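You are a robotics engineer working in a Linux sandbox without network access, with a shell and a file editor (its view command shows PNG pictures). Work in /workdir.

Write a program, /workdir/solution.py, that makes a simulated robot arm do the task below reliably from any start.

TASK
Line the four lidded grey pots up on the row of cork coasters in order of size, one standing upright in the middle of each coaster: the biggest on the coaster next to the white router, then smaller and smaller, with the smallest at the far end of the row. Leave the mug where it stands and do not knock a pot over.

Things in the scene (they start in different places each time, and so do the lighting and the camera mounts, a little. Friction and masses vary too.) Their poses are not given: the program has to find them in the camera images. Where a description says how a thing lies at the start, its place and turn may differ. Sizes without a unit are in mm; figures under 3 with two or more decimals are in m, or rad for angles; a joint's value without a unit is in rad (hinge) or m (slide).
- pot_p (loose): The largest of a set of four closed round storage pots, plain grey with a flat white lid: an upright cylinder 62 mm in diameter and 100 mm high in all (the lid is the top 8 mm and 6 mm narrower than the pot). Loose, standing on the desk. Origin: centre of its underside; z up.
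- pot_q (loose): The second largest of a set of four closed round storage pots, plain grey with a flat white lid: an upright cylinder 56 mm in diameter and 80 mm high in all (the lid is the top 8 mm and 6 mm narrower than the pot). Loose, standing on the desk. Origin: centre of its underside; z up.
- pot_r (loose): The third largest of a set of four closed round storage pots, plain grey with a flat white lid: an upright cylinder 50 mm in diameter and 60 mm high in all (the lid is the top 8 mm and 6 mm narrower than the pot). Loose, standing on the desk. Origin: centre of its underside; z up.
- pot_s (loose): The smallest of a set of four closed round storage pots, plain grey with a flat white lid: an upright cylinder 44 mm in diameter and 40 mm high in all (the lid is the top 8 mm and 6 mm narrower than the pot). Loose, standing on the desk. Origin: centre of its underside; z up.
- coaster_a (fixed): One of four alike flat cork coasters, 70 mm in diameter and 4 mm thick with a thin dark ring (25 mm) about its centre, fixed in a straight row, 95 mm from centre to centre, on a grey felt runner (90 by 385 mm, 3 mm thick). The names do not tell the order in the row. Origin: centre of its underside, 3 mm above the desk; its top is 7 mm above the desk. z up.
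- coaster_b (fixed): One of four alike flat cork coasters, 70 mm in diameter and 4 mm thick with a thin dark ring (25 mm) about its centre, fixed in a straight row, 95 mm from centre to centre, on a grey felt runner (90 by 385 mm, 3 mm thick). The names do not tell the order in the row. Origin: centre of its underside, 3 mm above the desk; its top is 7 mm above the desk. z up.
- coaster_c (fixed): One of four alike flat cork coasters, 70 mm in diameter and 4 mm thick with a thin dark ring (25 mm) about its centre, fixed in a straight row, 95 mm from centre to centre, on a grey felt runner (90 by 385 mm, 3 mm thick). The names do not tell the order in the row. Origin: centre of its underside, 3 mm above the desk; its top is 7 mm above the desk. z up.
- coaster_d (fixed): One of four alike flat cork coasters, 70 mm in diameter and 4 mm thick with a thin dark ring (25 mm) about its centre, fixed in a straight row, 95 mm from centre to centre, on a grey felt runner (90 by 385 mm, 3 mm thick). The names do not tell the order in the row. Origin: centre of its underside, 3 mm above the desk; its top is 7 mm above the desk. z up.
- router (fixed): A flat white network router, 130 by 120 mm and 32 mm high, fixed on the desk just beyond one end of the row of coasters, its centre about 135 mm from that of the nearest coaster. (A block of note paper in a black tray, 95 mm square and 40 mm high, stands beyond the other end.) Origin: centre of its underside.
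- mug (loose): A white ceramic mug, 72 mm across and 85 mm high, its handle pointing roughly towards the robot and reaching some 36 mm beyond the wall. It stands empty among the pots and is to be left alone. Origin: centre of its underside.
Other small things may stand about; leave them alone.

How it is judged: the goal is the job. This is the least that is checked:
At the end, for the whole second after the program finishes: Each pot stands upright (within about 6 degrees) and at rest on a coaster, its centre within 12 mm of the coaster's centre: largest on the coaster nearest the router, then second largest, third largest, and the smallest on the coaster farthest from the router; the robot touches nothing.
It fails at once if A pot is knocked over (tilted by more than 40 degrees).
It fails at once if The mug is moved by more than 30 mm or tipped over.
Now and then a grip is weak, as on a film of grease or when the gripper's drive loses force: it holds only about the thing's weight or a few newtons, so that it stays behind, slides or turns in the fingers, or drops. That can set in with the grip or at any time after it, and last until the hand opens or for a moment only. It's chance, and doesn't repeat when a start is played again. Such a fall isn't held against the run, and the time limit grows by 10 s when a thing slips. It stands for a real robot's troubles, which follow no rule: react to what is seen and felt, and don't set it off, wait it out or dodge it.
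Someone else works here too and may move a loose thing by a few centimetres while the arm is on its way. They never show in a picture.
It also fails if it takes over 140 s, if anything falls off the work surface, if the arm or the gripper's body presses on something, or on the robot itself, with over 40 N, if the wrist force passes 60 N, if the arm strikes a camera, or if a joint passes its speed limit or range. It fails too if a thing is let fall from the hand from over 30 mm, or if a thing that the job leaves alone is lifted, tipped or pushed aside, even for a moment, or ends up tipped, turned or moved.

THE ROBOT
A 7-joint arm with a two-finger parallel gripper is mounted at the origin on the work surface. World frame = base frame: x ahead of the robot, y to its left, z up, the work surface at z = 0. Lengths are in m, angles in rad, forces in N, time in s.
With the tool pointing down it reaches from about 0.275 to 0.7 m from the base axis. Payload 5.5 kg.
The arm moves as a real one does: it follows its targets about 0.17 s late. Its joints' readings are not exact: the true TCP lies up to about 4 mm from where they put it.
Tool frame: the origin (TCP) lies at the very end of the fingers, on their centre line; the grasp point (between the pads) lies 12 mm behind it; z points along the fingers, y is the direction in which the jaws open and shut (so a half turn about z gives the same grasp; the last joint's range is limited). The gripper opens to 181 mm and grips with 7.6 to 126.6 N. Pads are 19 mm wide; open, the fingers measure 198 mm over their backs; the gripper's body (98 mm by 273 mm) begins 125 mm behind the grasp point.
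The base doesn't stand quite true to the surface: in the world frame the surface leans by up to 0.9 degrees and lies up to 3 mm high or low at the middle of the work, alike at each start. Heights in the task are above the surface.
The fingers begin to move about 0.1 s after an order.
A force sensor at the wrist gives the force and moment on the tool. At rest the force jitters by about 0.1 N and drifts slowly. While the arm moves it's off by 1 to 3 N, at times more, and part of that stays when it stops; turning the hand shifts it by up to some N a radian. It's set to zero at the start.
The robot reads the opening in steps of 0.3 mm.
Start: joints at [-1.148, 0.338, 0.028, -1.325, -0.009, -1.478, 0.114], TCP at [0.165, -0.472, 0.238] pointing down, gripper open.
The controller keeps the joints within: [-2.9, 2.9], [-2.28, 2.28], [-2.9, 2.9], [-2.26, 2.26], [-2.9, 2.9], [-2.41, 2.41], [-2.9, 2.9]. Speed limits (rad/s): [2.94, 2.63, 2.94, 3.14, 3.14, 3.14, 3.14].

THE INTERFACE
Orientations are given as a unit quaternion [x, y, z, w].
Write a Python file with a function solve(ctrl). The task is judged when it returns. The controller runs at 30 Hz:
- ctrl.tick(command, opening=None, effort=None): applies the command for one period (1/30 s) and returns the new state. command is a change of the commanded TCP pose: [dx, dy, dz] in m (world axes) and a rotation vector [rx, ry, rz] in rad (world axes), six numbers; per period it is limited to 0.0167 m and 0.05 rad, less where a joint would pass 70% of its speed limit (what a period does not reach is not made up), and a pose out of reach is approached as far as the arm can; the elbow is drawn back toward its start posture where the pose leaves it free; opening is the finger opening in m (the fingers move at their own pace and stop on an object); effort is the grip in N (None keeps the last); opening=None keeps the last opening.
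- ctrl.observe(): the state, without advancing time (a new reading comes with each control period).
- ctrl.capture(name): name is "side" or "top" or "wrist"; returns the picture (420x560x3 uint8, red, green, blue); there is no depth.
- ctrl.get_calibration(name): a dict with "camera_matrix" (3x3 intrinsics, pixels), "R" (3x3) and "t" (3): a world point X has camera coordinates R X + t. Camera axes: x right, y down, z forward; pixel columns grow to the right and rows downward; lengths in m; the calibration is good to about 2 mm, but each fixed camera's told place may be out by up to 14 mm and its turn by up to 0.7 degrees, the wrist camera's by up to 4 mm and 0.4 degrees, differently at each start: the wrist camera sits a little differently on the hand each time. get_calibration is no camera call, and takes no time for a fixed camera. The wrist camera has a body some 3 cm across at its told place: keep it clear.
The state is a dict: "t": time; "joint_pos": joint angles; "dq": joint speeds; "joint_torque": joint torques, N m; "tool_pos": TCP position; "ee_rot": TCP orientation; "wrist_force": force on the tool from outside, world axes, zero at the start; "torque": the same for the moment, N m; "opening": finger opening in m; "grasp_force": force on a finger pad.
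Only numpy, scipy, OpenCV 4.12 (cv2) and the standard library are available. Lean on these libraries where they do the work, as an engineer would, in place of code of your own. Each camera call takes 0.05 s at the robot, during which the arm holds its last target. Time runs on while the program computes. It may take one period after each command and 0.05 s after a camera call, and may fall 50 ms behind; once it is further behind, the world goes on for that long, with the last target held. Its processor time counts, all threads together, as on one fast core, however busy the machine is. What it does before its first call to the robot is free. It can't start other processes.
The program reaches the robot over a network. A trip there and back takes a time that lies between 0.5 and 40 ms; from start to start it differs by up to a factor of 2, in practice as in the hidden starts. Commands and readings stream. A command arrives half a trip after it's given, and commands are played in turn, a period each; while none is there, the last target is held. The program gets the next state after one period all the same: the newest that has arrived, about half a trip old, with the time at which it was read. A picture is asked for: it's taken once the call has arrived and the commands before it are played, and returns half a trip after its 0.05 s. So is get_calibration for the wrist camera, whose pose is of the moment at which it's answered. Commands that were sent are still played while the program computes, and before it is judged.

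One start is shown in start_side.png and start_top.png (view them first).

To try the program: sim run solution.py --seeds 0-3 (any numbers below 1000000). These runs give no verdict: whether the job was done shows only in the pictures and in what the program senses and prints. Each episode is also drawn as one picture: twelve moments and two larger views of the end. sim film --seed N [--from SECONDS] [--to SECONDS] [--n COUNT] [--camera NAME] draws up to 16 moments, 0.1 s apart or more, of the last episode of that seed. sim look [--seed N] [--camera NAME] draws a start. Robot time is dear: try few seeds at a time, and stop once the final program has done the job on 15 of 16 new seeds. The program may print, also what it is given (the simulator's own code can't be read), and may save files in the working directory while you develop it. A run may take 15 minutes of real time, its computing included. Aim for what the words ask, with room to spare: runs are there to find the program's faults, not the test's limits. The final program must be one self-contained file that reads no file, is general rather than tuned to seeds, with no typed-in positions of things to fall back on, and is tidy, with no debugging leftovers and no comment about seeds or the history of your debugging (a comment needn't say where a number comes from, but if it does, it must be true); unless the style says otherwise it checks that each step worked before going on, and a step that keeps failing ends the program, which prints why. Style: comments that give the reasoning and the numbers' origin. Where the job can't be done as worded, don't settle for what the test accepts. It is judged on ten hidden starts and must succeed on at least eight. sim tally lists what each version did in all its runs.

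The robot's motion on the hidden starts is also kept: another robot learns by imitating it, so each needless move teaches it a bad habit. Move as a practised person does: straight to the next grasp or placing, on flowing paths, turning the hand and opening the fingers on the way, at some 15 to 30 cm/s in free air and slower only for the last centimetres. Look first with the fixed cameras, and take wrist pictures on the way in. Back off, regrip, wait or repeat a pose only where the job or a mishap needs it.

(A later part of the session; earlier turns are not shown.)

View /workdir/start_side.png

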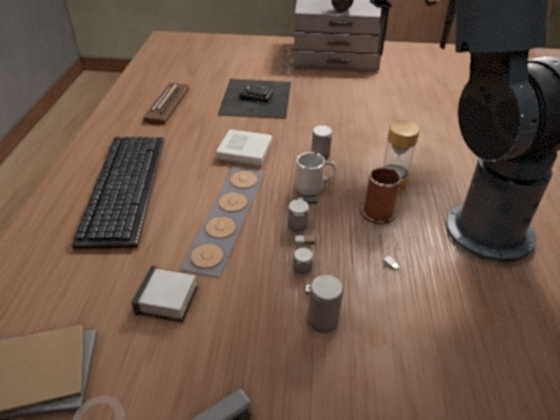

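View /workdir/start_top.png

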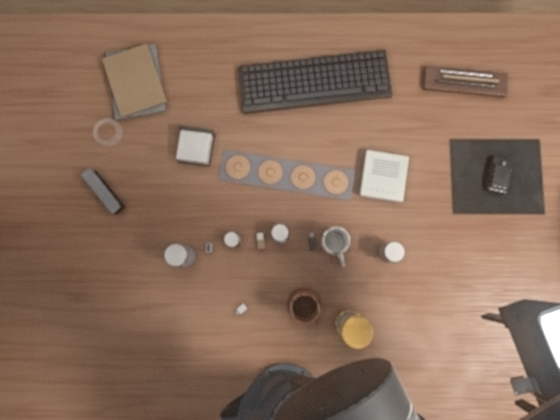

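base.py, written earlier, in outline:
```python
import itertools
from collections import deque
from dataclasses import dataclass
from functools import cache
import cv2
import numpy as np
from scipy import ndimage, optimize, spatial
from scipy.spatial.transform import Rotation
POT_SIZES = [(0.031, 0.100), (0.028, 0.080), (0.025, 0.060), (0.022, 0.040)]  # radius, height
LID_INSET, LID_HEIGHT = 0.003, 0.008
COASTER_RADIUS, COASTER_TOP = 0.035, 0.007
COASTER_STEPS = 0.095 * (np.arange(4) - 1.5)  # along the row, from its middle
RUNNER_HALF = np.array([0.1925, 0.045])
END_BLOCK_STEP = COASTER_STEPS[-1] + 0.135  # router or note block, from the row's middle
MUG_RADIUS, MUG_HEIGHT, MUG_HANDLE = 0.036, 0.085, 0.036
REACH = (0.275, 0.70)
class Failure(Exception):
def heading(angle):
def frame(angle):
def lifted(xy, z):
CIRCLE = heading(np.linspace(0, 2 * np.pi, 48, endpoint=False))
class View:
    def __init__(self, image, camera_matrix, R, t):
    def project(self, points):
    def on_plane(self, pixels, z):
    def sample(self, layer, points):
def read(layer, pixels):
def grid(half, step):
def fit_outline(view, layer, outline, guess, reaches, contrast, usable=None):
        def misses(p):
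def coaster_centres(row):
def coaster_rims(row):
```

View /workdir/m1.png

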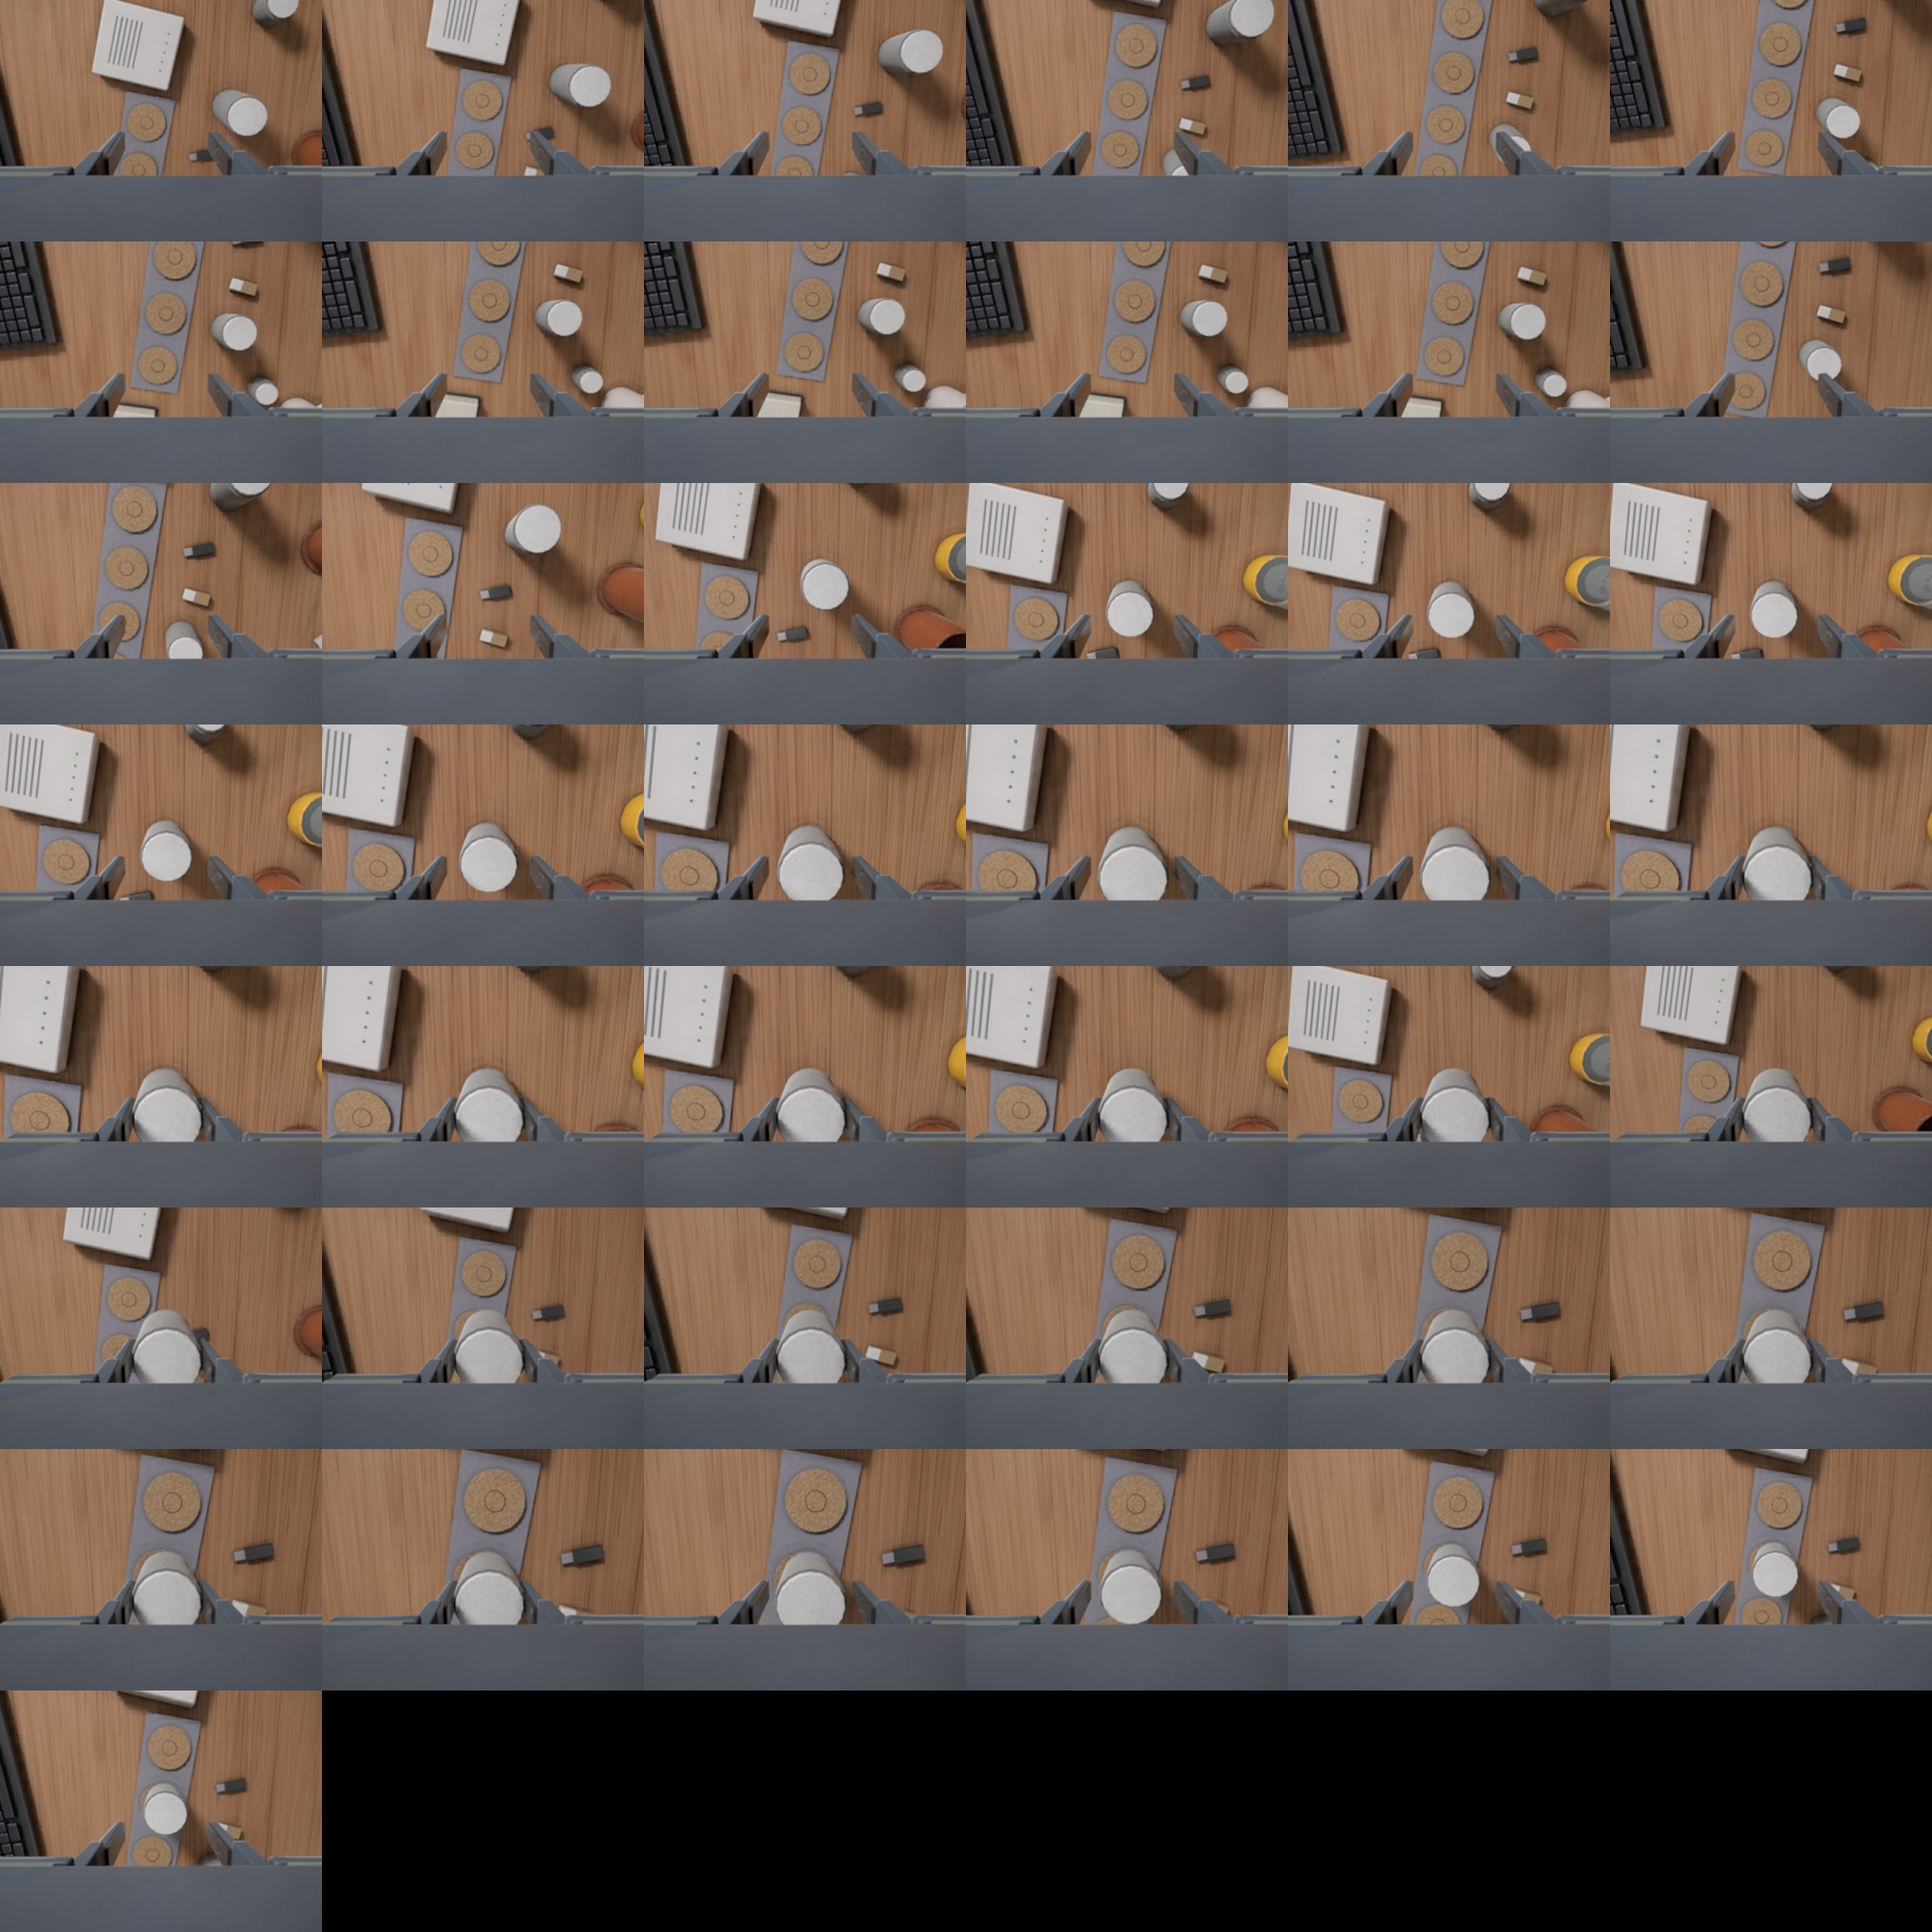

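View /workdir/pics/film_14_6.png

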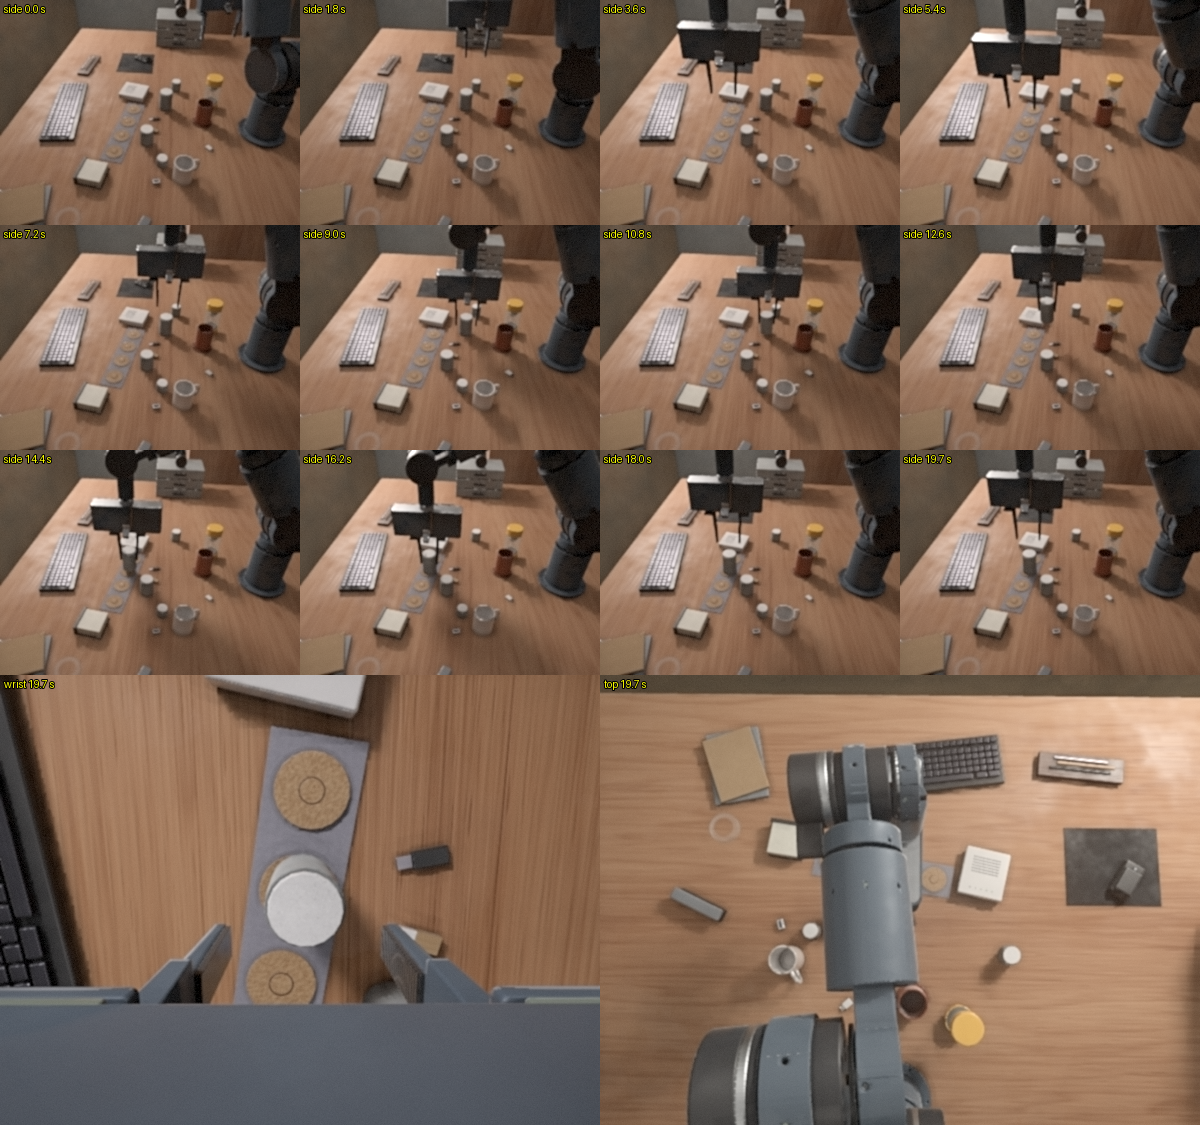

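```bash
cd /workdir; cat > t3.py <<'E'
from base import *
import pickle,time
np.set_printoptions(precision=2,suppress=True,linewidth=200)
def pad_edges(shift,opening,half=0.009):
    run=np.linspace(0,1,14)
    tip=np.column_stack([0.005-0.010*run,0*run,0*run]); low=np.column_stack([-half+0*run,0*run,-0.004-0.03*run])
    c=np.array([tip,low])+[0,opening/2,0]
    return np.concatenate([c[:, ::-1]*[1,-1,1],c])[:, ::-1]+shift
def mount(im,cal,s):
    R=Rotation.from_quat(s['ee_rot']).as_matrix()
    mR=cal['R']@R; mt=cal['R']@s['tool_pos']+cal['t']
    v=View(im,cal['camera_matrix'],mR,mt)
    p,ok=fit_outline(v,v.red,lambda p:pad_edges(p,s['opening']),[0,0,0],(12,4,2),0.05)
    return p,ok,v
if __name__=='__main__':
  out=[];ims=[]
  for i in range(12):
    D=pickle.load(open(f'data/p_{i}.pkl','rb'))
    p,ok,v=mount(*D['wrist'],D['s']); print(p*1e3,ok.reshape(4,-1).mean(1)); out.append(p)
    im=cv2.resize(D['wrist'][0][...,::-1],None,fx=2,fy=2)
    for u in v.project(pad_edges(p,0.1808)).reshape(-1,2): cv2.circle(im,tuple(np.round(u*2+.5).astype(int)),1,(0,255,0),-1)
    ims.append(np.hstack([im[430:630,100:340],im[430:630,820:1060]]))
  cv2.imwrite('m1.png',np.vstack([np.hstack(ims[i:i+3]) for i in (0,3,6,9)]))
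  print(np.mean(out,0)*1e3,np.std(out,0)*1e3)
  D=pickle.load(open('data/motion.pkl','rb'))
  S,P=D['S'],D['P']
  p,ok,v=mount(D['first'],D['cal'],S[0]); mt=D['mt']+D['mR']@p; print(p)
  def view(im,a,b,f):
    pos=a['tool_pos']+f*(b['tool_pos']-a['tool_pos']); R=Rotation.from_quat((a if f<.5 else b)['ee_rot']).as_matrix(); Rc=D['mR']@R.T
    return View(im,D['cal']['camera_matrix'],Rc,mt-Rc@pos),pos
  print(D['row']*1e3)
  for k,(im,a,b) in enumerate(P):
    o=[]
    for f in (0,1):
        v,pos=view(im,a,b,f); t=time.time()
        r,ok=fit_outline(v,v.warm,coaster_rims,D['row'],(16,6,2),0.03,lambda q:v.project(q)[:,1]<290); o+=[*r*1e3]
    v,pos=view(im,a,b,0)
    g=[.43,-.137,.1] if k<24 else [*pos[:2],pos[2]+.05] if k<38 else [.591,-.017,.107]
    l,ok2=fit_outline(v,v.blue,lambda p:lifted(p[:2]+0.028*CIRCLE,p[2]),g,(12,4,2),0.04,lambda q:v.project(q)[:,1]<295)
    print(k,np.array(o),ok.sum(),(b['tool_pos']-a['tool_pos'])*1e3,'lid',l*1e3,(l-pos)*1e3,ok2.sum(),'%.3f'%(time.time()-t))
  cv2.imwrite('m2.png',np.vstack([np.hstack([cv2.resize(P[k][0][130:330,180:400,::-1],None,fx=2.5,fy=2.5,interpolation=cv2.INTER_CUBIC) for k in ks]) for ks in ((16,22,23),(36,37,42))]))
E
python3 t3.py
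```

View /workdir/m1.png

View /workdir/m2.png

```text
[ 1.01 -5.74  3.37] [0.71 0.   0.   0.79]
[0. 0. 0.] [1.   0.   0.14 0.  ]
[ 0.51 -0.8  -3.16] [1. 1. 1. 1.]
[-1.82 -0.   -2.42] [1. 1. 1. 1.]
[ 1.37 -0.56  1.63] [1. 1. 1. 1.]
[0. 0. 0.] [1. 0. 0. 0.]
[0. 0. 0.] [0.   1.   0.   0.93]
[ 0.03 -1.45 -2.61] [1. 1. 1. 1.]
[-1.17 -1.71 -2.18] [1. 0. 1. 1.]
[ 9.29e+06 -1.00e+07  2.47e+15] [0. 0. 0. 0.]
[ 0.72  1.17 -2.22] [1. 1. 1. 1.]
[-2.66  1.26  0.03] [1. 1. 1. 1.]
[ 7.74e+05 -8.35e+05  2.06e+14] [2.57e+06 2.77e+06 6.84e+14]
[-0.  0. -0.]
[ 598.13   29.96 1417.92]
0 [ 604.57   33.82 1416.04  613.31   42.36 1411.28] 56 [ 8.12  8.93 -1.11] lid [ 433.42 -139.28  102.65] [-116.22   -6.   -100.8 ] 47 0.019
1 [ 604.69   34.28 1417.12  607.68   44.32 1414.66] 74 [ 2.67 10.02  0.22] lid [ 434.13 -138.36  102.02] [-141.17  -46.71  -97.5 ] 45 0.016
2 [ 605.24   34.48 1416.55  607.06   45.07 1416.73] 88 [ 1.8  10.51  0.16] lid [ 434.04 -137.47  100.82] [-151.1   -92.86 -100.05] 43 0.017
3 [ 605.78   34.77 1416.3   607.59   45.26 1416.45] 114 [ 1.78 10.51  0.14] lid [ 435.58 -136.36  102.52] [-157.21 -139.81  -98.55] 28 0.018
4 [ 606.07   34.95 1416.25  608.31   47.32 1416.38] 105 [ 2.13 12.35  0.17] lid [ 430. -137.  100.] [-170.52 -188.64 -101.18] 0 0.014
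5 [ 606.38   35.31 1414.21  608.31   45.79 1414.15] 110 [ 1.89 10.51  0.12] lid [ 430. -137.  100.] [-178.71 -237.37 -101.26] 0 0.012
6 [ 606.68   35.58 1414.39  608.1    43.6  1414.87] 99 [ 1.34  7.93 -0.14] lid [ 430. -137.  100.] [-186.07 -284.02 -100.67] 0 0.013
7 [ 606.46   36.03 1411.7   606.73   37.11 1412.14] 92 [0.2  1.08 0.38] lid [ 430. -137.  100.] [-189.03 -306.32  -99.42] 0 0.011
8 [ 606.47   36.06 1410.94  606.59   34.93 1409.49] 89 [ 0.25 -0.91  0.04] lid [ 430. -137.  100.] [-190.1  -308.59 -101.03] 0 0.014
9 [ 606.48   35.95 1411.96  606.09   36.01 1410.28] 94 [-0.11  0.04 -0.16] lid [ 430. -137.  100.] [-190.76 -305.92 -100.96] 0 0.010
10 [ 606.44   35.99 1411.92  601.57   29.81 1414.28] 80 [-4.73 -6.09 -1.94] lid [ 430. -137.  100.] [-184.34 -301.69  -95.58] 0 0.012
11 [ 606.01   35.65 1414.76  599.7    24.93 1412.68] 94 [ -6.16 -10.62  -1.3 ] lid [ 430. -137.  100.] [-147.   -239.45  -87.83] 0 0.010
12 [ 605.4    35.42 1417.05  598.99   24.7  1416.03] 106 [ -6.24 -10.6   -1.43] lid [ 428.41 -138.82   86.85] [-106.33 -170.76  -90.34] 15 0.013
13 [ 604.81   34.9  1417.72  597.92   24.41 1418.56] 71 [ -6.28 -10.56  -1.49] lid [ 431.75 -136.94   97.81] [-60.67 -98.29 -68.66] 44 0.014
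14 [ 605.96   34.53 1401.7   599.81   24.41 1400.67] 48 [-5.85 -9.63 -1.35] lid [ 430.84 -137.69   98.3 ] [-19.37 -28.76 -57.47] 48 0.015
15 [ 602.08   34.89 1427.18  610.63   32.86 1363.24] 34 [-0.36 -0.56  0.02] lid [ 430.57 -138.42  100.18] [  2.     4.72 -50.29] 48 0.017
16 [ 590.11   36.24 1510.73  613.43   32.75 1344.45] 37 [-0.1  -0.14 -0.01] lid [ 430.49 -138.57  100.26] [  3.03   6.13 -50.22] 48 0.017
17 [ 606.22   34.32 1396.2   607.9    34.84 1391.09] 41 [ 0.94  1.12 -1.43] lid [ 430.46 -138.45   99.85] [  2.12   5.68 -49.21] 48 0.018
18 [ 604.59   34.5  1407.55  586.8    34.78 1513.82] 46 [-0.31  0.6  -6.36] lid [ 430.41 -138.59   99.49] [ -0.47  -0.62 -26.6 ] 47 0.016
19 [ 592.26   35.37 1493.39  601.41   32.45 1412.76] 42 [-0.16 -0.   -5.66] lid [ 430.22 -138.65   98.74] [-0.32 -1.    5.47] 45 0.016
20 [ 594.6    34.81 1480.62  604.5    31.99 1390.21] 32 [-0.58  0.08 -4.85] lid [ 430.13 -138.82   98.44] [-0.06 -1.23 36.  ] 30 0.016
21 [ 605.64   33.06 1398.19  609.57   32.44 1371.2 ] 22 [ 0.16 -0.03 -0.02] lid [ 429.99 -138.73   96.79] [-0.1  -1.08 45.77] 25 0.018
22 [ 588.31   35.14 1520.06  611.23   32.01 1355.89] 22 [-0.14  0.02 -0.17] lid [ 429.95 -138.74   96.89] [-0.34 -1.08 45.97] 24 0.019
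23 [ 587.24   34.97 1529.63  596.68   34.3  1462.07] 21 [-0.05  0.01 -0.03] lid [ 428.86 -138.63   96.3 ] [-0.31 -1.15 46.25] 24 0.018
24 [ 618.33   30.26 1307.59  582.25   35.15 1562.89] 23 [-0.18  0.01  0.02] lid [ 428.7  -138.63   96.4 ] [-0.28 -1.16 46.4 ] 25 0.018
25 [ 599.26   33.87 1440.91  600.88   35.76 1459.04] 20 [1.1  0.15 5.86] lid [ 427.15 -137.84  102.38] [ 0.38 -1.27 45.37] 23 0.020
26 [ 600.32   34.31 1436.33  589.87   35.51 1522.53] 22 [ 0.14 -0.43  3.41] lid [ 430.2  -137.43  126.11] [-0.12 -1.4  45.8 ] 25 0.017
27 [ 597.49   34.83 1457.15  599.58   34.48 1439.95] 32 [-0.27 -0.04  0.17] lid [ 430.27 -138.38  135.2 ] [-0.03 -1.22 45.65] 25 0.017
28 [ 604.92   34.56 1406.35  580.17   39.92 1622.45] 24 [3.84 1.73 6.3 ] lid [ 432.7  -139.65  192.34] [-0.13 -0.96 45.39] 25 0.019
29 [ 605.57   34.39 1405.16  614.37   41.27 1404.6 ] 46 [ 8.97  6.73 -0.03] lid [ 470.87 -111.26  210.11] [-0.34 -0.96 45.46] 26 0.018
30 [ 604.09   33.44 1408.81  615.32   41.66 1408.66] 59 [11.08  8.1   0.24] lid [521.58 -73.41 210.38] [-0.24 -1.01 45.55] 26 0.017
31 [ 606.26   34.81 1408.66  612.25   39.98 1408.25] 56 [ 5.91  4.85 -2.84] lid [576.95 -32.12 207.99] [-0.3  -0.96 45.2 ] 25 0.016
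32 [ 606.67   34.65 1405.88  606.08   35.61 1407.86] 49 [-0.37  0.78 -5.88] lid [593.88 -18.83 185.14] [-0.33 -1.12 45.26] 24 0.017
33 [ 606.25   34.73 1406.82  606.32   33.76 1404.2 ] 39 [-0.35 -0.75 -5.68] lid [592.13 -18.16 151.7 ] [-0.07 -1.12 45.56] 24 0.016
34 [ 606.15   34.68 1408.    605.95   34.85 1408.47] 54 [-0.18  0.1  -1.9 ] lid [590.87 -18.91 124.96] [ 0.02 -1.08 45.21] 23 0.015
35 [ 606.11   34.67 1407.92  606.15   34.69 1408.11] 54 [-0.02  0.03 -0.06] lid [591.22 -18.54 121.32] [-0.01 -1.13 45.41] 23 0.017
36 [ 606.27   34.71 1406.96  606.24   34.75 1407.17] 53 [-0.02  0.01 -0.02] lid [591.16 -18.42 121.  ] [-0.01 -1.06 45.19] 23 0.017
37 [ 605.67   34.62 1410.74  605.83   34.55 1409.45] 52 [ 0.01 -0.02 -0.  ] lid [590.91 -18.4  103.52] [-0.09 -1.19 49.48] 25 0.017
38 [ 605.49   34.58 1411.86  601.77   34.09 1410.94] 54 [-3.41 -0.32  0.4 ] lid [590.27 -18.49 103.27] [ 0.45 -1.41 49.7 ] 26 0.014
39 [ 606.06   34.68 1408.42  606.52   34.48 1417.09] 31 [0.8  0.48 7.76] lid [590.38 -18.42 104.47] [ 1.46 -0.15 21.09] 35 0.016
40 [ 606.55   34.7  1406.58  606.3    35.15 1413.22] 43 [0.18 0.1  7.99] lid [590.6  -18.15 105.09] [  0.69  -2.9  -17.63] 45 0.016
41 [ 606.12   34.48 1412.34  606.68   34.15 1415.39] 60 [ 0.46 -0.06  5.8 ] lid [590.73 -17.91 105.32] [  0.34  -1.55 -55.93] 47 0.017
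42 [ 605.78   34.77 1415.43  605.54   34.63 1416.03] 56 [-0.14 -0.08  0.27] lid [590.82 -17.78 105.22] [ -0.04  -0.72 -73.99] 48 0.016
```

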